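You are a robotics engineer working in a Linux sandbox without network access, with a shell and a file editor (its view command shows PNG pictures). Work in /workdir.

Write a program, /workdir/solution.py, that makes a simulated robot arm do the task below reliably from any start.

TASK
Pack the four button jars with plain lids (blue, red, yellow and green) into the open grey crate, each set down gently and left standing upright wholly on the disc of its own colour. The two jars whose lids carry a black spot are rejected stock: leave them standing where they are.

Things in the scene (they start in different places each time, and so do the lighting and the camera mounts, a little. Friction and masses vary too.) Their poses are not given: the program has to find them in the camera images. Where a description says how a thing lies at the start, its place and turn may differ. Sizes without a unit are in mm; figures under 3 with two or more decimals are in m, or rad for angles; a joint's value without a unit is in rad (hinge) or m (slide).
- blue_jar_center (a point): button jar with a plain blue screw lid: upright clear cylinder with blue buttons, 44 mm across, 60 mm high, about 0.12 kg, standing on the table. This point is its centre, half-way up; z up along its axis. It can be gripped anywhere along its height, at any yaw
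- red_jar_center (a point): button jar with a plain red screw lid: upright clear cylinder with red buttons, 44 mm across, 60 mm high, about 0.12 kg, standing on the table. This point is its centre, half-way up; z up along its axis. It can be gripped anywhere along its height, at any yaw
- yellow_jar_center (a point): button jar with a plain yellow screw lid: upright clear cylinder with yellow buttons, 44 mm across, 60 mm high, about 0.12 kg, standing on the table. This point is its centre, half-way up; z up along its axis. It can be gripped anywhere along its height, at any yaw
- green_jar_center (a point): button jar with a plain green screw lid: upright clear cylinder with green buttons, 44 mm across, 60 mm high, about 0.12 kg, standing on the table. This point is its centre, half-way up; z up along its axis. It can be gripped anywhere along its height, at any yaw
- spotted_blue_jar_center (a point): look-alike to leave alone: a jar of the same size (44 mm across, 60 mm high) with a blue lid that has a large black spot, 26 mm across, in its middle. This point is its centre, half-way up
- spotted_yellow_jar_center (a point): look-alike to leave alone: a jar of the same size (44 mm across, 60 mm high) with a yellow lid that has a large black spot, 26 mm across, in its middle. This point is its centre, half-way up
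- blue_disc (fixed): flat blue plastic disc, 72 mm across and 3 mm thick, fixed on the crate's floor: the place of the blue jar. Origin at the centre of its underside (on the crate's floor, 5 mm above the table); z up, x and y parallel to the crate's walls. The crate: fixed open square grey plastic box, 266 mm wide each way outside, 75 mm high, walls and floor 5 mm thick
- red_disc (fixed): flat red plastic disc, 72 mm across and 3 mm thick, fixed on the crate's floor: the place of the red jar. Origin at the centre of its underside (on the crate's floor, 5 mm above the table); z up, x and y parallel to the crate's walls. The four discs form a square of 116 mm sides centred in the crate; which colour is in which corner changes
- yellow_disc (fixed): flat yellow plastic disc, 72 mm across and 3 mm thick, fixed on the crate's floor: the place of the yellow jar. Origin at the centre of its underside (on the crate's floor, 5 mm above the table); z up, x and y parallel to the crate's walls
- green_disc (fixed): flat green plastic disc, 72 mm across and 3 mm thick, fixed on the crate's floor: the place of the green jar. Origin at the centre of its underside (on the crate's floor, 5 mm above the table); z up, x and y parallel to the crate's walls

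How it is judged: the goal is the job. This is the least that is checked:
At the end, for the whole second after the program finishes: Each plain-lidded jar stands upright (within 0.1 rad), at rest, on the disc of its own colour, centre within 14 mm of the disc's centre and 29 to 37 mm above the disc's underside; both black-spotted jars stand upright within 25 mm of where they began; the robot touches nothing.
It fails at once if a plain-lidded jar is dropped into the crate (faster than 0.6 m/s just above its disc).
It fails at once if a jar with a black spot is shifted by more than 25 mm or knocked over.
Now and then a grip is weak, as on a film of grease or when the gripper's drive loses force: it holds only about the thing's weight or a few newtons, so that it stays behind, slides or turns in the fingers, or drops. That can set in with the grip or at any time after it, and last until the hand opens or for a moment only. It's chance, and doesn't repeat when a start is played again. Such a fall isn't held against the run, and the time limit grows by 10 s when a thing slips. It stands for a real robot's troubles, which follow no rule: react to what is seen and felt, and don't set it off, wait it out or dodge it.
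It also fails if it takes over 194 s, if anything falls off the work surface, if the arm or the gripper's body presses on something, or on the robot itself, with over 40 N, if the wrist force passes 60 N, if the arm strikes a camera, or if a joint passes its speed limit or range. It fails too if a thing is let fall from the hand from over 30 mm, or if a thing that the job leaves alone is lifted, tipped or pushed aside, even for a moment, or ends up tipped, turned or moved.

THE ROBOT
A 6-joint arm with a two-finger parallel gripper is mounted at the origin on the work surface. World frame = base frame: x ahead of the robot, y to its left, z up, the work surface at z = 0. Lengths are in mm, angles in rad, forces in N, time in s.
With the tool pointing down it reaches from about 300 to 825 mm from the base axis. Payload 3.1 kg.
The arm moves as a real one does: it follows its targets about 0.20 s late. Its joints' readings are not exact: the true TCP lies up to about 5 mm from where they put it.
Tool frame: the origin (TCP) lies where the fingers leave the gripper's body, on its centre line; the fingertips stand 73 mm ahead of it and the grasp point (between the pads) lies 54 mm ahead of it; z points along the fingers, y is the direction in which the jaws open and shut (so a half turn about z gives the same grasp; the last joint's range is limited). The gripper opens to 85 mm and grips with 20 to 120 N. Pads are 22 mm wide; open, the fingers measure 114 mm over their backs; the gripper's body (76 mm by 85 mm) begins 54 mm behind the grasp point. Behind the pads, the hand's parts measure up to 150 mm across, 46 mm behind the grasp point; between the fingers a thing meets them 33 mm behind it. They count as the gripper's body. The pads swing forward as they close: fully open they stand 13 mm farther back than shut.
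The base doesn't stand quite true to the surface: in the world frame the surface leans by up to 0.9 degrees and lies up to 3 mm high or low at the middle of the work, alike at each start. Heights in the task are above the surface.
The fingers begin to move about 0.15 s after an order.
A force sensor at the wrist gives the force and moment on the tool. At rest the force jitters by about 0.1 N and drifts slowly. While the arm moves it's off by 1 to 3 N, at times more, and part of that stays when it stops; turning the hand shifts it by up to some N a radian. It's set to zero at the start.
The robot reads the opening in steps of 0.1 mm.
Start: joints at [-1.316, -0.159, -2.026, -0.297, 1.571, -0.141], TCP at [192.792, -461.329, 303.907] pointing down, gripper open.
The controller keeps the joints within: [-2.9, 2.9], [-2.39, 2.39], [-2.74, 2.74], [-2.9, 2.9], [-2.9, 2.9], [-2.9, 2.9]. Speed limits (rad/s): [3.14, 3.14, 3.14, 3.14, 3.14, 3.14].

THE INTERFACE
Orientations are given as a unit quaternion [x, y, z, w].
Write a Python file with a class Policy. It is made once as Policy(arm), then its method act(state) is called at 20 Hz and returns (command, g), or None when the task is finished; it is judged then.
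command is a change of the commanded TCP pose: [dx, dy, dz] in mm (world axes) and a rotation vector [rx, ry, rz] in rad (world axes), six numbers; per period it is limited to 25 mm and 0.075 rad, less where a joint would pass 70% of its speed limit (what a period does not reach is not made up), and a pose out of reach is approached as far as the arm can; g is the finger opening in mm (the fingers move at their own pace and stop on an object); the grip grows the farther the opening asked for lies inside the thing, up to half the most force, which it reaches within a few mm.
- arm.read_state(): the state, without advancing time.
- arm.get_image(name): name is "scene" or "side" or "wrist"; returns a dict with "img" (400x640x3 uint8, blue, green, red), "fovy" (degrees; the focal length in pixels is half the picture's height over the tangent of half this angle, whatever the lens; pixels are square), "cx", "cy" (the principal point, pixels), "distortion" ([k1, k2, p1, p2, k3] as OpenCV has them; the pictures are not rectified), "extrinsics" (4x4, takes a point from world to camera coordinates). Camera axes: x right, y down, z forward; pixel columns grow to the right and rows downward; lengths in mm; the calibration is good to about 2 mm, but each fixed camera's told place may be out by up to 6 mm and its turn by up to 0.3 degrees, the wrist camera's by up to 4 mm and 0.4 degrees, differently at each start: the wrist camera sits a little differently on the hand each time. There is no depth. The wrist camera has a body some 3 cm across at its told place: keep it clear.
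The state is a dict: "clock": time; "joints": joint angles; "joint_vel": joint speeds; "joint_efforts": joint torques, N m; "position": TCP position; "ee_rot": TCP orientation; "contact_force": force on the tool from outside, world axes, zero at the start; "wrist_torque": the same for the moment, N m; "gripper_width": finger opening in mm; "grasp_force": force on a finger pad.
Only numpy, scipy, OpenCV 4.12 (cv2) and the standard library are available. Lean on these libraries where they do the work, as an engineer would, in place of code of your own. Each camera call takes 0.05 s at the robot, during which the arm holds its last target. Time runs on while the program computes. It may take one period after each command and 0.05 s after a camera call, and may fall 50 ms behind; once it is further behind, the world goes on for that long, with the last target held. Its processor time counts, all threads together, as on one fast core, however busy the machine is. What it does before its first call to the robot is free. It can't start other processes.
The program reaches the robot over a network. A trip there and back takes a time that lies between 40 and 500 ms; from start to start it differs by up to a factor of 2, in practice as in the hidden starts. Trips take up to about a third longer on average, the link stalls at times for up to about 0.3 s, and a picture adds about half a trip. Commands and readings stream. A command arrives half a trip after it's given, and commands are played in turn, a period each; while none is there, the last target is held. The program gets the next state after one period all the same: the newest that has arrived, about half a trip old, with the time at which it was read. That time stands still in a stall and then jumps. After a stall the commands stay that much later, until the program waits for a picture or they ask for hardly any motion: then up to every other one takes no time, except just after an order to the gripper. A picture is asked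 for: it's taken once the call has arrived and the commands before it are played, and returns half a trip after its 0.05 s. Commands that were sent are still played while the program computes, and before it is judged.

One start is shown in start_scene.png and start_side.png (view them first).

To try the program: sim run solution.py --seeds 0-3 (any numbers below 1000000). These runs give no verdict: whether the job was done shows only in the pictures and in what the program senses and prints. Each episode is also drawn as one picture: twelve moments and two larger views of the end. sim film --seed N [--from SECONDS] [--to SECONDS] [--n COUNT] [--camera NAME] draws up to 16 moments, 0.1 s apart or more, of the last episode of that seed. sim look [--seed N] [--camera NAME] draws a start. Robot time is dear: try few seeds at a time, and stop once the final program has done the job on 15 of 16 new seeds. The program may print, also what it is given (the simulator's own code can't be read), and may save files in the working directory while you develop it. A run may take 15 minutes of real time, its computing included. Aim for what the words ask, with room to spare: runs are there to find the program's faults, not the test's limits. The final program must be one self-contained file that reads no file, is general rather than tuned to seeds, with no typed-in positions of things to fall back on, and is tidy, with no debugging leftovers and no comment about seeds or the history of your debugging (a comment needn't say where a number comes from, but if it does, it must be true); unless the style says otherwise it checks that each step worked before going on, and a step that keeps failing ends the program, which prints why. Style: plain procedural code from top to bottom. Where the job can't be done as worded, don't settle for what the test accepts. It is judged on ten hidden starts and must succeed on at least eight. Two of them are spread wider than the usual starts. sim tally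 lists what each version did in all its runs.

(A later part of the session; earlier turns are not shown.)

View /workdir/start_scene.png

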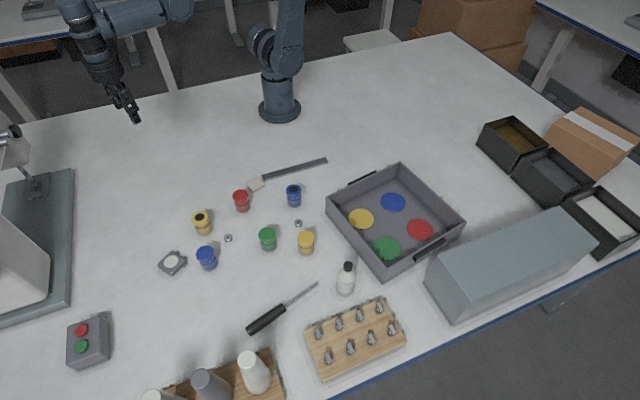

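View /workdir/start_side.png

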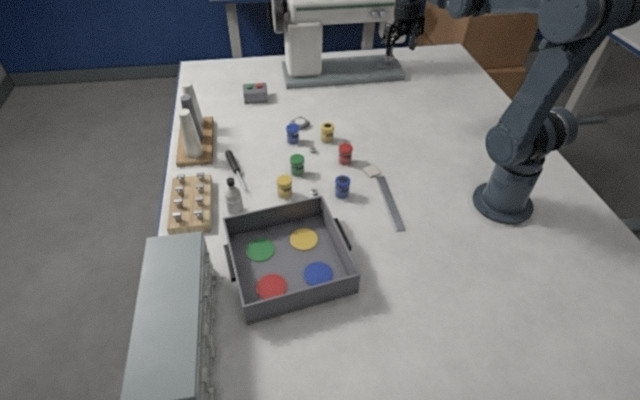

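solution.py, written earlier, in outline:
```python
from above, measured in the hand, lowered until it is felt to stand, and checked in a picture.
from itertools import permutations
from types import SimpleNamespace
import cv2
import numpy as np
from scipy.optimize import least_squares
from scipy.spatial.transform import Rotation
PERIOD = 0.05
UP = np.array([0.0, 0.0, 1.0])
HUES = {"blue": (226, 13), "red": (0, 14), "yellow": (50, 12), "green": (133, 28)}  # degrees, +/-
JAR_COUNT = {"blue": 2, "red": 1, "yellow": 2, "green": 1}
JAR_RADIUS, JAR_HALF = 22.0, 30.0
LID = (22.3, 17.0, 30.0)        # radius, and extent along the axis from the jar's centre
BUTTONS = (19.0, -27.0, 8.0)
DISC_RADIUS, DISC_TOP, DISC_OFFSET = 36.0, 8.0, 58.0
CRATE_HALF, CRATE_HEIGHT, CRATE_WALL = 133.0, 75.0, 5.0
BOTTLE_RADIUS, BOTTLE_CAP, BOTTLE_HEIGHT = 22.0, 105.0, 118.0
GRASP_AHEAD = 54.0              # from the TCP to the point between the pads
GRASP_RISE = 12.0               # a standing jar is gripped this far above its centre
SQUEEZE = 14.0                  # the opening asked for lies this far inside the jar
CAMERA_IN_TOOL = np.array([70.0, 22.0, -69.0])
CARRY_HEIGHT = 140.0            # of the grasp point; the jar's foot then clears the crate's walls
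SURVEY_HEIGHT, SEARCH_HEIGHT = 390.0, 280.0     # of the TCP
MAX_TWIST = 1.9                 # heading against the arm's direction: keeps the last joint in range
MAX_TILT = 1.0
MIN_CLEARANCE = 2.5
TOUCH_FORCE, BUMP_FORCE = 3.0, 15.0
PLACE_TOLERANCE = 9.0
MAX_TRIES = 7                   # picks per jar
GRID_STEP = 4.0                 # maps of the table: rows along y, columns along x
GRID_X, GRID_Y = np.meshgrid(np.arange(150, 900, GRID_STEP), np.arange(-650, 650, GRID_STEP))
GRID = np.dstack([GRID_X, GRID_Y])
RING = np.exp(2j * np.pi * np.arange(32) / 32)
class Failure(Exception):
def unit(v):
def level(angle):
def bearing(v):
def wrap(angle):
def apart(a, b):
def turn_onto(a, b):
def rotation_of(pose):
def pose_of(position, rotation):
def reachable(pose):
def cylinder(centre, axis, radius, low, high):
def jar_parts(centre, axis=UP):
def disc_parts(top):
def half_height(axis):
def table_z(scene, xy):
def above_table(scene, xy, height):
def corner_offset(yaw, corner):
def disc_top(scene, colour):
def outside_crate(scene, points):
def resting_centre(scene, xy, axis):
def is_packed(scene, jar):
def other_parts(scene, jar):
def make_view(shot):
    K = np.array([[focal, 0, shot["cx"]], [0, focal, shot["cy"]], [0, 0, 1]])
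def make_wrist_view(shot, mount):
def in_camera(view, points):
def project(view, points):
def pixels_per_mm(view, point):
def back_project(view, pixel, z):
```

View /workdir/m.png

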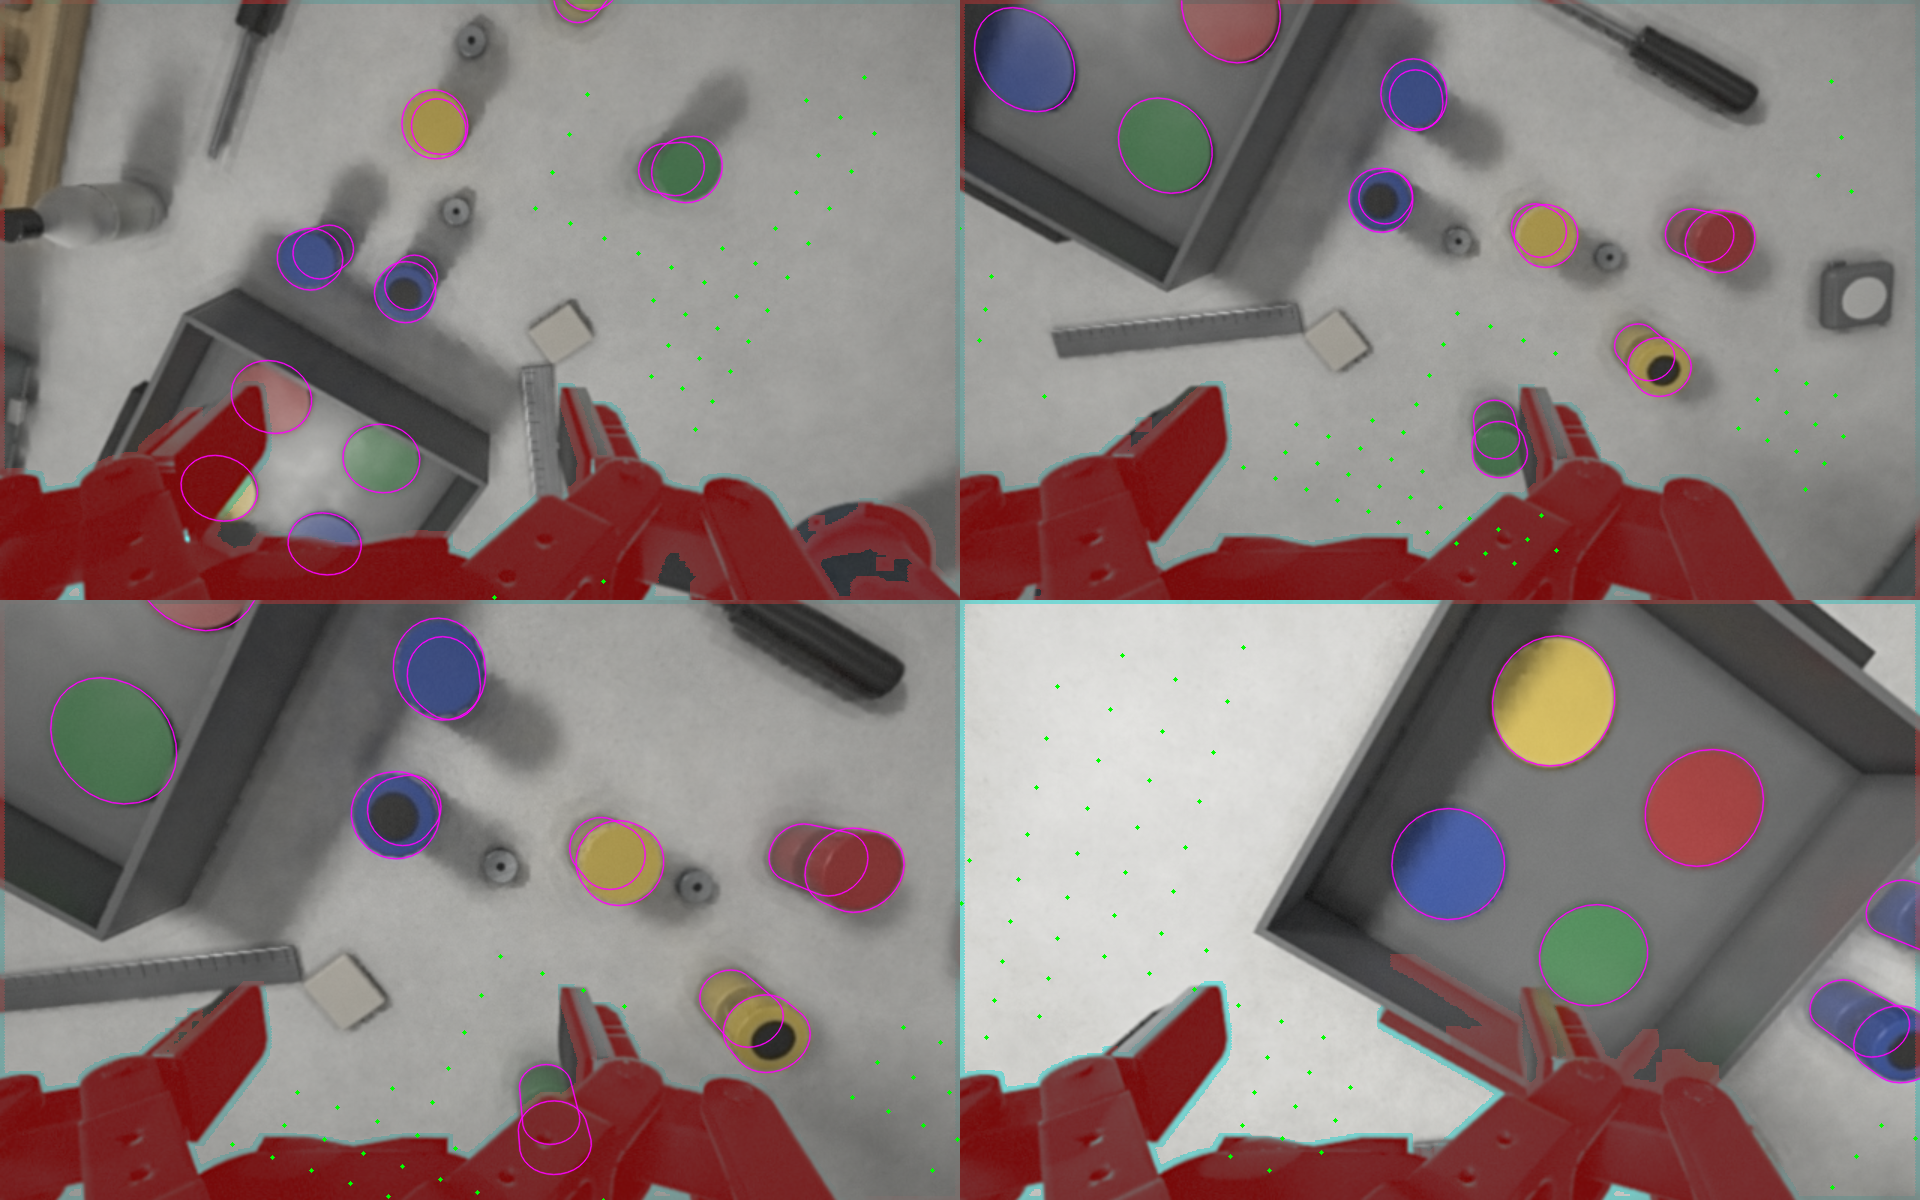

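```bash
cd /workdir; cat > wrap.txt <<'E'

import pickle, time, os
np.set_printoptions(precision=2,suppress=True,linewidth=200)
_P=Policy
LOG=dict(states=[],pics=[],ev=[])
RB=[None]
def _say(*a):
    print(f"[{RB[0].state['clock']:.1f}]",*a)
def _cp(scene): return pickle.loads(pickle.dumps(scene))
def _wrap(name,show):
    f=globals()[name]
    def g(*a,**k):
        before=_cp(a[0]); r=f(*a,**k); _say(name,len(LOG['pics'])-1,show(a,r)); LOG['ev'].append((name,len(LOG['pics'])-1,before,_cp(a[0]),[i for i,j in enumerate(a[0].jars) if any(j is x for x in a)],RB[0].target.copy(),_cp(a[4]) if name=='measure_grip' else r)); return r
    globals()[name]=g
_wrap('adjust_scene',lambda a,r:(a[0].mount[:3,3],a[0].plane*[1,100,100],a[0].crate,[len(s) for s in a[2]]))
_wrap('confirm_jar',lambda a,r:(a[2].colour,r,a[2].centre,a[2].axis,round(apart(a[2].centre,disc_top(a[0],a[2].colour)),1)))
_wrap('search_views',lambda a,r:(a[2].colour,r,a[2].centre,a[2].axis))
_wrap('measure_grip',lambda a,r:(a[4].centre,a[4].axis,round(RB[0].state['gripper_width'],1),round(RB[0].state['grasp_force'],1)))
_wrap('plan_grasp',lambda a,r:r and (r.pose,round(r.room,1),r.opening))
_wrap('plan_set_down',lambda a,r:r and (r.pose,round(r.room,1),r.axis))
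_wrap('find_bottles',lambda a,r:r)
_td=touch_down
def touch_down(robot,pose,*a):
    r=yield from _td(robot,pose,*a); _say('touch',r,round(robot.target[2]-pose[2],1),force(robot)); return r
class _Arm:
    def __init__(s,a): s.a=a
    def read_state(s): return s.a.read_state()
    def get_image(s,n):
        im=s.a.get_image(n); LOG['pics'].append((n,im,RB[0].state['clock'])); return im
class Policy(_P):
    def __init__(s,arm):
        super().__init__(_Arm(arm)); RB[0]=s.robot
    def act(s,st):
        try: r=super().act(st)
        except Exception:
            import traceback; print(traceback.format_exc()); r=None
        LOG['states'].append((st,s.robot.target.copy(),s.robot.opening))
        if r is None:
            n=f"d/run_{int(time.time()*1000)%10**8}.pkl"; pickle.dump(LOG,open(n,'wb')); print(n)
        return r
E
cat solution.py wrap.txt > dev.py; sim run dev.py --seeds 2
```

```text
seed 2: ran (107.03 s, 0.33 s of it while the program computed)
  peaks (forces smoothed over 0.04 s; joint_speed as a share of its limit): {'wrist_N': 18.07, 'joint_speed': 0.41}
  printed:
    [14.4] adjust_scene 5 (array([1.29, 0.98, 0.74]), array([-1.28, -0.46, -0.82]), array([542.69, 115.41,   1.41]), [5, 5, 5, 5])
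    [14.4] find_bottles 5 [array([746., -70.]), array([705. , 484.5])]
    [14.4] plan_grasp 5 (array([ 584.67, -103.96,   95.19,    0.79,    0.  ,    0.  ]), np.float64(19.1), 68.0)
    [17.2] confirm_jar 6 ('blue', True, array([ 586.54, -103.95,   29.18]), array([0., 0., 1.]), np.float64(300.3))
    [17.2] plan_grasp 6 (array([ 586.54, -103.95,   95.18,    0.79,    0.  ,    0.  ]), np.float64(20.1), 68.0)
    [23.4] measure_grip 7 (array([ 0.99, -0.  , 66.01]), array([ 0.08,  0.  , -1.  ]), 42.8, 61.0)
    [23.4] plan_set_down 7 (array([498.35, 177.05, 100.98,   2.18,   0.06,   0.04]), np.float64(14.5), array([0., 0., 1.]))
    [26.8] measure_grip 8 (array([-0.83, -0.  , 67.69]), array([-0.01,  0.  , -1.  ]), 42.8, 60.8)
    [31.7] touch True 0.5 [-4.46  0.66  4.03]
    [34.8] confirm_jar 9 ('blue', True, array([496.51, 183.12,  35.23]), array([0., 0., 1.]), np.float64(2.0))
    [34.8] plan_grasp 9 (array([ 533.35, -230.01,   96.46,    1.44,    0.  ,    0.  ]), np.float64(65.5), 68.0)
    [38.1] confirm_jar 10 ('yellow', True, array([ 533.65, -229.41,   30.46]), array([0., 0., 1.]), np.float64(399.9))
    [38.1] plan_grasp 10 (array([ 533.65, -229.41,   96.46,    1.44,    0.  ,    0.  ]), np.float64(65.9), 68.0)
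    [44.5] measure_grip 11 (array([-0.3 , -0.  , 67.38]), array([ 0.,  0., -1.]), 42.8, 61.0)
    [44.5] plan_set_down 11 (array([609.23, 163.39, 102.26,   2.14,   0.  ,   0.  ]), np.float64(11.1), array([0., 0., 1.]))
    [48.5] measure_grip 12 (array([ 0.6 , -0.  , 67.22]), array([-0.04,  0.  , -1.  ]), 42.8, 60.9)
    [53.4] touch True -0.4 [-4.09  0.99  2.82]
    [56.4] confirm_jar 13 ('yellow', True, array([611.06, 163.2 ,  34.87]), array([0., 0., 1.]), np.float64(1.7))
    [56.4] plan_grasp 13 (array([ 580.25, -349.56,   97.23,    1.05,    0.  ,    0.  ]), np.float64(25.8), 68.0)
    [60.1] confirm_jar 14 ('red', True, array([ 581.86, -350.29,   31.23]), array([0., 0., 1.]), np.float64(399.2))
    [60.1] plan_grasp 14 (array([ 581.86, -350.29,   97.23,    1.05,    0.  ,    0.  ]), np.float64(26.6), 68.0)
    [66.2] measure_grip 15 (array([-0.75, -0.  , 69.53]), array([ 0.01,  0.  , -1.  ]), 42.8, 61.0)
    [66.2] plan_set_down 15 (array([590.73,  48.95, 105.44,   0.7 ,   0.  ,  -0.01]), np.float64(11.3), array([0., 0., 1.]))
    [70.1] measure_grip 16 (array([ 0.9 , -0.  , 67.81]), array([-0.05,  0.  , -1.  ]), 42.8, 61.0)
    [75.1] touch True -0.2 [-2.3   2.22  2.49]
    [78.0] confirm_jar 17 ('red', True, array([591.88,  48.05,  35.91]), array([0., 0., 1.]), np.float64(1.5))
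    [78.0] plan_grasp 17 (array([ 359.42, -271.53,   97.6 ,    0.65,    0.  ,    0.  ]), np.float64(54.0), 68.0)
    [81.2] confirm_jar 18 ('green', True, array([ 359.  , -271.18,   31.6 ]), array([0., 0., 1.]), np.float64(358.4))
    [81.2] plan_grasp 18 (array([ 359.  , -271.18,   97.6 ,    0.65,    0.  ,    0.  ]), np.float64(54.5), 68.0)
    [87.6] measure_grip 19 (array([-1.23, -0.  , 67.66]), array([ 0.04,  0.  , -1.  ]), 42.9, 60.9)
    [87.6] plan_set_down 19 (array([475.08,  66.82, 103.93,   0.65,   0.02,  -0.03]), np.float64(11.1), array([0., 0., 1.]))
    [91.2] measure_grip 20 (array([-0.54, -0.  , 66.88]), array([-0.02,  0.  , -1.  ]), 42.9, 60.8)
    [96.6] touch True -1.2 [-2.57  2.19  4.56]
    [99.7] confirm_jar 21 ('green', True, array([479.09,  68.6 ,  36.25]), array([0., 0., 1.]), np.float64(3.2))
    [102.5] confirm_jar 22 ('blue', False, array([496.51, 183.12,  35.23]), array([0., 0., 1.]), np.float64(2.0))
    [102.5] confirm_jar 22 ('red', True, array([588.72,  49.37,  35.91]), array([0., 0., 1.]), np.float64(1.9))
    [102.5] confirm_jar 22 ('yellow', True, array([609.25, 163.33,  34.88]), array([0., 0., 1.]), np.float64(0.1))
    [102.5] confirm_jar 22 ('green', True, array([477.86,  68.85,  36.26]), array([0., 0., 1.]), np.float64(2.2))
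    [105.3] confirm_jar 23 ('blue', True, array([497.57, 182.67,  35.23]), array([0., 0., 1.]), np.float64(2.8))
    packed; mm off centre: blue 2.8, red 1.9, yellow 0.1, green 2.2
    d/run_21765847.pkl
seed 2 drawn, picture: /workdir/pics/film_2_2.png
1 run
```

```bash
cd /workdir; cat > show.py <<'E'
import pickle,sys,cv2,numpy as np
from solution import *
L=pickle.load(open(sys.argv[1],'rb')); out=[]
for i in map(int,sys.argv[2:]):
    n,shot,t=L['pics'][i]; ev=[e for e in L['ev'] if e[1]==i] or [e for e in L['ev'] if e[1]>i][:1]
    sc=ev[-1][3]; v=make_wrist_view(shot,sc.mount) if n=='wrist' else make_view(shot)
    o=cv2.undistort(shot['img'],v.K,shot['distortion'])
    for c in HUES: cv2.drawContours(o,cv2.findContours(v.masks[c]&v.clear,0,1)[0],-1,(255,255,0),1)
    parts=sum([jar_parts(j.centre,j.axis) for j in sc.jars]+[disc_parts(disc_top(sc,c)) for c in HUES],[])
    for e in ev:
        if e[0]=='measure_grip': r=rotation_of(e[5]); parts+=jar_parts(e[5][:3]+r.apply(e[6].centre),r.apply(e[6].axis))
    for q in parts: cv2.polylines(o,[cv2.convexHull((np.clip(project(v,q),-4e3,4e3)*16).astype(np.int32))],True,(255,0,255),1,cv2.LINE_AA,4)
    cv2.putText(o,f'{i} t={t:.1f}',(5,20),0,.6,(0,255,255),2); out.append(o)
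while len(out)%3: out.append(out[0]*0)
cv2.imwrite('m.png',np.vstack([np.hstack(out[i:i+3]) for i in range(0,len(out),3)]))
E
python3 show.py d/run_21765847.pkl 2 3 6 7 8 9 11 12 16 19 21 22
cat > tr.py <<'E'
import pickle,sys,numpy as np
np.set_printoptions(precision=2,suppress=True,linewidth=200)
L=pickle.load(open(sys.argv[1],'rb'))
k=int(sys.argv[4]) if len(sys.argv)>4 else 1
for s,t,g in L['states'][::k]:
    if float(sys.argv[2])<s['clock']<float(sys.argv[3]): print(f"{s['clock']:.2f}",s['position'],t[:3],s['contact_force'],g,round(s['gripper_width'],1),round(s['grasp_force'],1),np.abs(s['joint_vel']).max().round(3))
E
python3 tr.py d/run_21765847.pkl 17 33.5 2
```

View /workdir/m.png

```text
17.17 [ 584.44 -104.12  208.1 ] [ 584.71 -103.96  207.16] [-1.49  2.23  0.07] 68.0 68.0 0.0 0.003
17.23 [ 584.43 -104.14  208.07] [ 584.99 -103.96  199.39] [-1.33  2.28 -0.  ] 68.0 68.0 0.0 0.003
17.42 [ 584.41 -104.19  208.03] [ 585.47 -103.95  186.31] [-1.34  2.29  0.05] 68.0 68.0 0.0 0.002
17.53 [ 584.41 -104.2   208.03] [ 585.99 -103.95  172.09] [-1.32  2.23 -0.07] 68.0 68.0 0.0 0.0
17.57 [ 584.41 -104.19  208.01] [ 586.39 -103.95  161.23] [-1.33  2.28 -0.02] 68.0 68.0 0.0 0.001
17.67 [ 584.41 -104.2   208.03] [ 586.54 -103.95  157.18] [-1.36  2.19 -0.05] 68.0 68.0 0.0 0.001
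17.78 [ 584.4  -104.2   208.01] [ 586.54 -103.95  156.4 ] [-1.36  2.23  0.02] 68.0 68.0 0.0 0.001
17.93 [ 585.36 -104.49  207.31] [ 586.54 -103.95  154.11] [-1.56  2.13  0.4 ] 68.0 68.0 0.0 0.118
18.02 [ 586.31 -104.78  202.88] [ 586.54 -103.95  150.42] [-1.49  1.63  1.42] 68.0 68.0 0.0 0.229
18.12 [ 586.1  -104.73  192.36] [ 586.54 -103.95  145.51] [-0.89  2.56  0.24] 68.0 68.0 0.0 0.317
18.19 [ 586.23 -104.77  182.8 ] [ 586.54 -103.95  139.63] [-0.64  1.73  0.1 ] 68.0 68.0 0.0 0.339
18.28 [ 586.38 -104.88  171.78] [ 586.54 -103.95  133.08] [-0.98  2.46 -0.06] 68.0 68.0 0.0 0.284
18.38 [ 586.29 -105.11  163.26] [ 586.54 -103.95  126.18] [-0.89  1.91 -0.39] 68.0 68.0 0.0 0.165
18.54 [ 586.4  -105.93  157.9 ] [ 586.54 -103.95  119.28] [-1.25  2.51 -0.15] 68.0 68.0 0.0 0.083
18.64 [ 586.34 -106.31  155.11] [ 586.54 -103.95  112.73] [-1.16  2.43  0.36] 68.0 68.0 0.0 0.091
18.73 [ 586.25 -106.46  151.76] [ 586.54 -103.95  106.85] [-0.94  2.49  0.19] 68.0 68.0 0.0 0.114
18.82 [ 586.2  -106.46  147.54] [ 586.54 -103.95  101.94] [-0.94  2.64  0.03] 68.0 68.0 0.0 0.137
18.93 [ 586.18 -106.24  142.01] [ 586.54 -103.95   98.25] [-1.31  2.32 -0.09] 68.0 68.0 0.0 0.161
18.97 [ 586.19 -106.12  139.5 ] [ 586.54 -103.95   95.96] [-1.21  2.56 -0.08] 68.0 68.0 0.0 0.169
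18.97 [ 586.19 -106.12  139.5 ] [ 586.54 -103.95   95.18] [-1.21  2.56 -0.08] 68.0 68.0 0.0 0.169
19.23 [ 586.38 -104.63  122.57] [ 586.54 -103.95   95.18] [-1.2   2.02  0.46] 68.0 68.0 0.0 0.18
19.32 [ 586.43 -104.41  116.22] [ 586.54 -103.95   95.18] [-1.35  2.22  0.19] 68.0 68.0 0.0 0.17
19.43 [ 586.23 -104.27  110.69] [ 586.54 -103.95   95.18] [-1.48  2.29 -0.81] 68.0 68.0 0.0 0.111
19.52 [ 586.53 -104.29  107.66] [ 586.54 -103.95   95.18] [-1.2   2.02  0.22] 68.0 68.0 0.0 0.112
19.63 [ 586.46 -104.26  102.95] [ 586.54 -103.95   95.18] [-1.15  1.91 -0.03] 68.0 68.0 0.0 0.102
19.73 [ 586.39 -104.24   99.45] [ 586.54 -103.95   95.18] [-1.4   2.18  0.22] 68.0 68.0 0.0 0.079
19.83 [ 586.37 -104.24   97.08] [ 586.54 -103.95   95.18] [-1.31  2.1  -0.03] 68.0 68.0 0.0 0.045
19.92 [ 586.39 -104.25   96.09] [ 586.54 -103.95   95.18] [-1.49  2.37 -0.08] 30.0 68.0 0.0 0.024
20.03 [ 586.45 -104.25   95.58] [ 586.54 -103.95   95.18] [-1.31  2.29  0.2 ] 30.0 68.0 0.0 0.009
20.13 [ 586.45 -104.26   95.41] [ 586.54 -103.95   95.18] [-1.31  2.33  0.03] 30.0 68.0 0.0 0.004
20.21 [ 586.44 -104.25   95.34] [ 586.54 -103.95   95.18] [-1.37  2.32  0.03] 30.0 68.0 0.0 0.001
20.31 [ 586.43 -104.25   95.29] [ 586.54 -103.95   95.18] [-1.31  2.25  0.1 ] 30.0 68.0 0.0 0.001
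20.41 [ 586.42 -104.25   95.26] [ 586.54 -103.95   95.18] [-1.27  2.26 -0.01] 30.0 68.0 0.0 0.001
20.49 [ 586.42 -104.25   95.25] [ 586.54 -103.95   95.18] [-1.35  2.31 -0.02] 30.0 68.0 0.0 0.001
20.61 [ 586.42 -104.25   95.25] [ 586.54 -103.95   95.18] [-1.24  2.31  0.05] 30.0 65.5 0.0 0.001
20.73 [ 586.42 -104.24   95.23] [ 586.54 -103.95   95.18] [-1.38  2.24 -0.07] 30.0 47.4 0.0 0.001
20.82 [ 586.66 -104.23   95.57] [ 586.54 -103.95   95.18] [-1.76  2.17  7.76] 30.0 42.8 62.3 0.135
20.92 [ 586.71 -104.29   95.66] [ 586.54 -103.95   95.18] [-1.07  2.37  1.97] 30.0 42.8 61.1 0.013
21.03 [ 586.7  -104.3    95.66] [ 586.54 -103.95   95.73] [-1.07  2.4   1.74] 30.0 42.8 61.1 0.001
21.14 [ 586.7  -104.29   95.65] [ 586.54 -103.95  100.03] [-1.06  2.39  1.68] 30.0 42.8 61.1 0.001
21.23 [ 586.7  -104.3    95.66] [ 586.54 -103.95  108.26] [-1.13  2.29  1.77] 30.0 42.8 61.1 0.001
21.23 [ 586.7  -104.28   95.66] [ 586.54 -103.95  119.68] [-1.1   2.43  1.75] 30.0 42.8 61.1 0.001
21.33 [ 586.71 -104.3    95.66] [ 586.54 -103.95  133.28] [-1.1   2.39  1.85] 30.0 42.8 61.1 0.001
21.54 [ 586.71 -104.3    95.66] [ 586.54 -103.95  147.84] [-1.    2.44  1.76] 30.0 42.8 61.1 0.0
21.63 [ 586.7  -104.3    95.65] [ 586.54 -103.95  162.08] [-1.08  2.35  1.76] 30.0 42.8 61.1 0.001
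21.73 [ 586.59 -104.31   95.61] [ 586.54 -103.95  174.73] [-0.01  1.97  4.76] 30.0 42.8 61.1 0.05
21.78 [ 585.96 -104.18   95.59] [ 586.54 -103.95  184.67] [-0.31  1.5   3.26] 30.0 42.8 61.3 0.146
21.88 [ 584.51 -103.72   97.69] [ 586.54 -103.95  191.  ] [-0.94  1.44 -1.15] 30.0 42.8 61.0 0.147
22.00 [ 583.85 -103.52  106.37] [ 586.54 -103.95  193.18] [-0.78  1.85 -1.49] 30.0 42.8 61.0 0.253
22.12 [ 583.72 -103.48  119.6 ] [ 586.54 -103.95  193.18] [-1.45  1.81 -0.66] 30.0 42.8 61.0 0.329
22.23 [ 584.21 -103.62  135.66] [ 586.54 -103.95  193.18] [-1.35  1.59 -1.23] 30.0 42.8 61.0 0.382
22.31 [ 584.38 -103.62  145.99] [ 586.54 -103.95  193.18] [-1.11  2.4  -0.91] 30.0 42.8 61.0 0.37
22.38 [ 584.4  -103.7   154.67] [ 586.54 -103.95  193.18] [-0.76  1.75 -0.58] 30.0 42.8 61.0 0.36
22.44 [ 584.45 -103.65  162.99] [ 586.54 -103.95  193.18] [-1.9   2.23 -0.95] 30.0 42.8 61.0 0.335
22.53 [ 584.53 -103.67  173.21] [ 586.54 -103.95  193.18] [-1.22  2.08 -0.93] 30.0 42.8 61.0 0.283
23.50 [ 586.36 -104.26  193.13] [ 585.94 -102.03  193.17] [-1.51  2.24 -0.84] 30.0 42.8 61.0 0.001
23.59 [ 586.37 -104.26  193.16] [584.15 -96.33 193.12] [-1.29  2.28 -0.87] 30.0 42.8 61.0 0.001
23.66 [ 586.37 -104.26  193.16] [581.23 -87.01 193.06] [-1.49  2.21 -0.99] 30.0 42.8 61.0 0.001
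23.73 [ 586.38 -104.26  193.19] [577.24 -74.32 192.96] [-1.5   2.21 -0.97] 30.0 42.8 61.0 0.001
23.88 [ 586.38 -104.28  193.19] [572.31 -58.6  192.85] [-1.37  2.2  -0.9 ] 30.0 42.8 61.0 0.001
23.99 [ 586.39 -104.26  193.2 ] [566.56 -40.29 192.71] [-1.46  2.22 -0.97] 30.0 42.8 61.0 0.001
24.07 [ 586.38 -104.28  193.26] [560.16 -19.89 192.56] [-1.43  2.19 -1.13] 30.0 42.8 61.0 0.005
24.14 [ 586.44 -104.04  193.8 ] [553.27   2.06 192.4 ] [-1.16  2.07 -0.97] 30.0 42.8 61.0 0.024
24.26 [ 586.97 -100.7   196.6 ] [546.09  24.95 192.23] [-0.91  1.41 -0.7 ] 30.0 42.8 61.0 0.198
24.40 [583.65 -91.73 195.38] [538.8   48.15 192.06] [-1.38  1.74 -1.05] 30.0 42.8 61.0 0.233
24.47 [581.5  -87.   194.61] [531.62  71.04 191.89] [-1.21  1.24 -0.34] 30.0 42.8 61.0 0.314
24.54 [578.75 -79.54 194.21] [524.73  92.99 191.73] [-1.24  0.87 -0.21] 30.0 42.8 61.0 0.409
24.68 [572.66 -59.13 194.26] [518.33 113.39 191.58] [-1.48  1.48 -1.7 ] 30.0 42.8 61.0 0.559
24.79 [566.89 -39.67 194.36] [512.58 131.71 191.45] [-1.48  1.79 -1.84] 30.0 42.8 61.0 0.641
24.91 [559.75 -15.97 194.42] [507.65 147.42 191.33] [-2.33  2.81 -1.16] 30.0 42.8 61.0 0.7
25.01 [553.01   5.93 194.24] [503.67 160.11 191.24] [-2.17  3.47 -1.17] 30.0 42.8 61.0 0.727
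25.05 [550.14  15.32 194.22] [500.74 169.43 191.17] [-2.78  2.5  -1.82] 30.0 42.8 61.0 0.733
25.18 [540.73  45.78 194.06] [498.95 175.13 191.13] [-1.47  2.49 -1.28] 30.0 42.8 60.9 0.726
25.30 [532.54  72.04 193.89] [498.35 177.05 191.12] [-2.65  2.11 -1.72] 30.0 42.8 60.9 0.695
25.40 [525.81  93.49 193.76] [498.35 177.05 191.12] [-2.41  2.12 -1.49] 30.0 42.8 60.9 0.647
25.49 [520.06 111.77 193.62] [498.35 177.05 191.12] [-3.86  1.06 -0.1 ] 30.0 42.8 60.9 0.555
25.56 [516.18 124.12 193.55] [498.35 177.05 191.12] [-2.89  1.01 -0.39] 30.0 42.8 60.9 0.513
25.66 [510.74 141.18 193.41] [498.35 177.05 191.12] [-2.83  1.32 -0.22] 30.0 42.8 60.9 0.452
25.79 [504.32 160.86 193.23] [498.35 177.05 191.12] [-3.69  1.92 -0.94] 30.0 42.8 60.9 0.34
25.90 [501.02 170.38 192.98] [498.35 177.05 191.12] [-3.01  1.25 -1.02] 30.0 42.8 60.9 0.234
26.86 [498.06 177.04 191.99] [498.07 177.44 187.55] [-3.09  0.67 -0.87] 30.0 42.8 60.8 0.001
26.93 [498.05 177.03 191.99] [497.31 178.53 177.82] [-3.05  0.69 -0.86] 30.0 42.8 60.8 0.0
27.02 [498.03 177.02 191.7 ] [496.27 180.02 164.52] [-3.12  0.64 -1.21] 30.0 42.8 60.8 0.012
27.10 [498.02 177.03 191.42] [495.23 181.51 151.22] [-2.95  0.85 -0.83] 30.0 42.8 60.8 0.005
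27.26 [497.99 177.03 191.12] [494.47 182.59 141.49] [-3.05  0.91 -0.82] 30.0 42.8 60.8 0.002
27.32 [497.98 177.02 191.06] [494.19 182.99 137.93] [-2.96  0.78 -0.82] 30.0 42.8 60.8 0.002
27.42 [497.93 177.01 190.43] [494.19 182.99 137.28] [-3.46  0.84 -0.65] 30.0 42.8 60.8 0.08
27.54 [498.21 176.5  185.86] [494.19 182.99 135.41] [-2.93  0.9  -0.4 ] 30.0 42.8 60.8 0.285
27.64 [497.99 176.41 177.44] [494.19 182.99 132.47] [-2.93  0.59 -1.  ] 30.0 42.8 60.9 0.419
27.74 [497.2  177.44 166.39] [494.19 182.99 128.73] [-2.94  1.78 -0.39] 30.0 42.8 60.9 0.503
27.84 [496.13 178.7  154.62] [494.19 182.99 124.51] [-3.97  0.8  -1.28] 30.0 42.8 60.9 0.463
27.92 [495.32 179.5  147.16] [494.19 182.99 120.2 ] [-3.19  1.23 -1.71] 30.0 42.8 60.9 0.351
28.05 [494.66 180.54 140.17] [494.19 182.99 116.18] [-3.25  0.58 -1.28] 30.0 42.8 60.9 0.159
28.13 [494.6  181.24 138.38] [494.19 182.99 112.8 ] [-3.1   0.73 -0.85] 30.0 42.8 60.9 0.104
28.23 [494.47 181.88 136.25] [494.19 182.99 110.36] [-2.78  0.9  -0.63] 30.0 42.8 60.9 0.095
28.33 [494.31 182.3  133.45] [494.19 182.99 109.09] [-3.06  0.8  -0.59] 30.0 42.8 60.9 0.108
28.39 [494.24 182.45 131.49] [494.19 182.99 108.93] [-2.92  1.07 -0.47] 30.0 42.8 60.9 0.118
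28.46 [494.14 182.55 129.  ] [494.19 182.99 108.93] [-2.64  1.08 -0.92] 30.0 42.8 60.9 0.113
28.61 [494.1  182.68 123.59] [494.19 182.99 108.93] [-2.73  1.15 -1.1 ] 30.0 42.8 60.9 0.128
28.67 [494.07 182.68 121.28] [494.19 182.99 108.93] [-2.62  0.82 -0.94] 30.0 42.8 60.9 0.129
28.77 [494.03 182.69 117.46] [494.19 182.99 108.93] [-3.04  1.13 -0.86] 30.0 42.8 60.9 0.117
28.93 [494.01 182.67 112.39] [494.19 182.99 108.93] [-3.08  1.2  -1.15] 30.0 42.8 60.9 0.08
29.02 [494.   182.67 110.59] [494.19 182.99 108.93] [-3.08  0.98 -1.09] 30.0 42.8 60.9 0.049
29.16 [494.05 182.68 109.46] [494.19 182.99 108.93] [-2.95  1.   -0.89] 30.0 42.8 60.9 0.017
29.23 [494.06 182.68 109.23] [494.19 182.99 108.73] [-3.06  0.9  -0.66] 30.0 42.8 60.9 0.009
29.33 [494.07 182.68 109.11] [494.19 182.99 108.33] [-3.09  0.98 -0.84] 30.0 42.8 60.9 0.002
29.38 [494.08 182.68 109.09] [494.19 182.99 107.93] [-3.12  0.89 -0.89] 30.0 42.8 60.9 0.002
29.48 [494.07 182.68 109.04] [494.19 182.99 107.53] [-3.05  1.07 -0.79] 30.0 42.8 60.9 0.001
29.57 [494.05 182.68 109.  ] [494.19 182.99 107.13] [-3.1   0.93 -0.85] 30.0 42.8 60.9 0.001
29.74 [494.05 182.67 108.97] [494.19 182.99 106.73] [-3.14  1.   -0.85] 30.0 42.8 60.9 0.001
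29.83 [494.04 182.67 108.97] [494.19 182.99 106.33] [-3.15  0.95 -0.8 ] 30.0 42.8 60.9 0.001
29.95 [493.99 182.66 108.73] [494.19 182.99 105.93] [-3.26  0.86 -0.75] 30.0 42.8 60.9 0.007
30.05 [494.17 182.69 108.66] [494.19 182.99 105.53] [-2.99  0.93 -0.62] 30.0 42.8 60.9 0.012
30.15 [494.18 182.7  108.28] [494.19 182.99 105.13] [-3.12  1.04 -0.81] 30.0 42.8 60.9 0.013
30.25 [494.24 182.71 107.96] [494.19 182.99 104.73] [-3.14  1.15 -0.85] 30.0 42.8 60.9 0.013
30.29 [494.22 182.72 107.79] [494.19 182.99 104.33] [-2.73  1.24 -0.7 ] 30.0 42.8 60.9 0.019
30.39 [493.86 182.62 107.01] [494.19 182.99 103.93] [-3.09  1.06 -0.98] 30.0 42.8 60.9 0.014
30.46 [493.91 182.65 106.81] [494.19 182.99 103.53] [-3.18  1.04 -0.91] 30.0 42.8 60.9 0.015
30.63 [494.02 182.66 106.22] [494.19 182.99 103.13] [-3.27  1.01 -0.9 ] 30.0 42.8 60.9 0.013
30.63 [494.02 182.66 106.22] [494.19 182.99 102.73] [-3.27  1.01 -0.9 ] 30.0 42.8 60.9 0.013
30.63 [494.02 182.66 106.22] [494.19 182.99 102.33] [-3.27  1.01 -0.9 ] 30.0 42.8 60.9 0.013
30.94 [494.19 182.7  105.15] [494.19 182.99 101.93] [-3.07  0.91 -0.8 ] 30.0 42.8 60.9 0.014
31.06 [494.   182.66 104.54] [494.19 182.99 101.53] [-2.95  1.02 -0.96] 30.0 42.8 60.9 0.013
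31.15 [493.85 182.63 104.14] [494.19 182.99 101.13] [-3.02  1.12 -0.93] 30.0 42.8 60.9 0.008
31.23 [493.9  182.63 104.07] [494.19 182.99 100.73] [-2.98  0.97 -0.94] 30.0 42.8 60.9 0.006
31.30 [493.92 182.65 103.93] [494.19 182.99 100.33] [-2.97  0.93 -0.87] 30.0 42.8 60.9 0.009
31.44 [493.98 182.66 103.52] [494.19 182.99  99.93] [-2.83  1.01 -0.9 ] 30.0 42.8 60.9 0.013
31.50 [494.   182.66 103.31] [494.19 182.99  99.53] [-3.07  1.06 -0.93] 30.0 42.8 60.9 0.011
31.60 [494.18 182.7  103.25] [494.19 182.99  99.13] [-3.66  0.75  1.14] 30.0 42.8 61.0 0.017
31.72 [494.42 182.76 103.19] [494.19 182.99 103.42] [-4.46  0.66  4.03] 62.0 42.8 61.4 0.015
31.83 [494.65 182.82 103.13] [494.19 182.99 103.42] [-5.22  0.34  7.08] 62.0 42.8 61.7 0.017
31.96 [494.9 182.9 103.1] [494.19 182.99 103.42] [-6.03  0.45  9.3 ] 62.0 42.8 62.0 0.017
32.04 [495.07 182.95 103.08] [494.19 182.99 103.42] [-6.54  0.26 11.01] 62.0 42.8 62.1 0.016
32.10 [495.18 182.98 103.07] [494.19 182.99 103.42] [-6.84  0.11 11.9 ] 62.0 42.8 62.3 0.017
32.23 [495.45 183.06 103.04] [494.19 182.99 103.42] [-7.34 -0.04 14.47] 62.0 42.8 62.5 0.017
32.35 [495.68 183.13 103.02] [494.19 182.99 103.42] [-7.89 -0.05 16.59] 62.0 42.8 62.8 0.018
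32.45 [495.82 183.17 103.03] [494.19 182.99 103.42] [-8.01 -0.15 17.22] 62.0 42.8 62.9 0.001
32.53 [495.81 183.17 103.02] [494.19 182.99 103.42] [-7.86 -0.22 16.96] 62.0 42.8 62.9 0.005
32.66 [493.67 182.8  100.24] [494.19 182.99 103.42] [-3.72  0.72 -1.03] 62.0 54.7 0.0 0.031
32.73 [493.74 182.72 100.64] [494.19 182.99 107.77] [-3.56  1.26  0.37] 62.0 61.7 0.0 0.055
32.83 [493.59 182.6  101.02] [494.19 182.99 119.95] [-3.01  1.2   0.2 ] 62.0 62.0 0.0 0.028
32.95 [493.63 182.6  101.99] [494.19 182.99 137.56] [-3.19  1.17  0.02] 62.0 62.0 0.0 0.017
33.02 [493.68 182.59 102.43] [494.19 182.99 157.1 ] [-3.09  1.04  0.03] 62.0 62.0 0.0 0.012
33.15 [493.72 182.61 102.87] [494.19 182.99 174.71] [-3.12  1.01  0.05] 62.0 62.0 0.0 0.006
33.25 [493.72 182.62 103.03] [494.19 182.99 186.89] [-3.1   0.92 -0.07] 62.0 62.0 0.0 0.004
33.35 [493.7  182.6  103.12] [494.19 182.99 191.24] [-2.96  1.07 -0.09] 62.0 62.0 0.0 0.014
33.41 [493.53 182.55 103.41] [494.19 182.99 191.24] [-3.07  1.12 -0.45] 62.0 62.0 0.0 0.064
```

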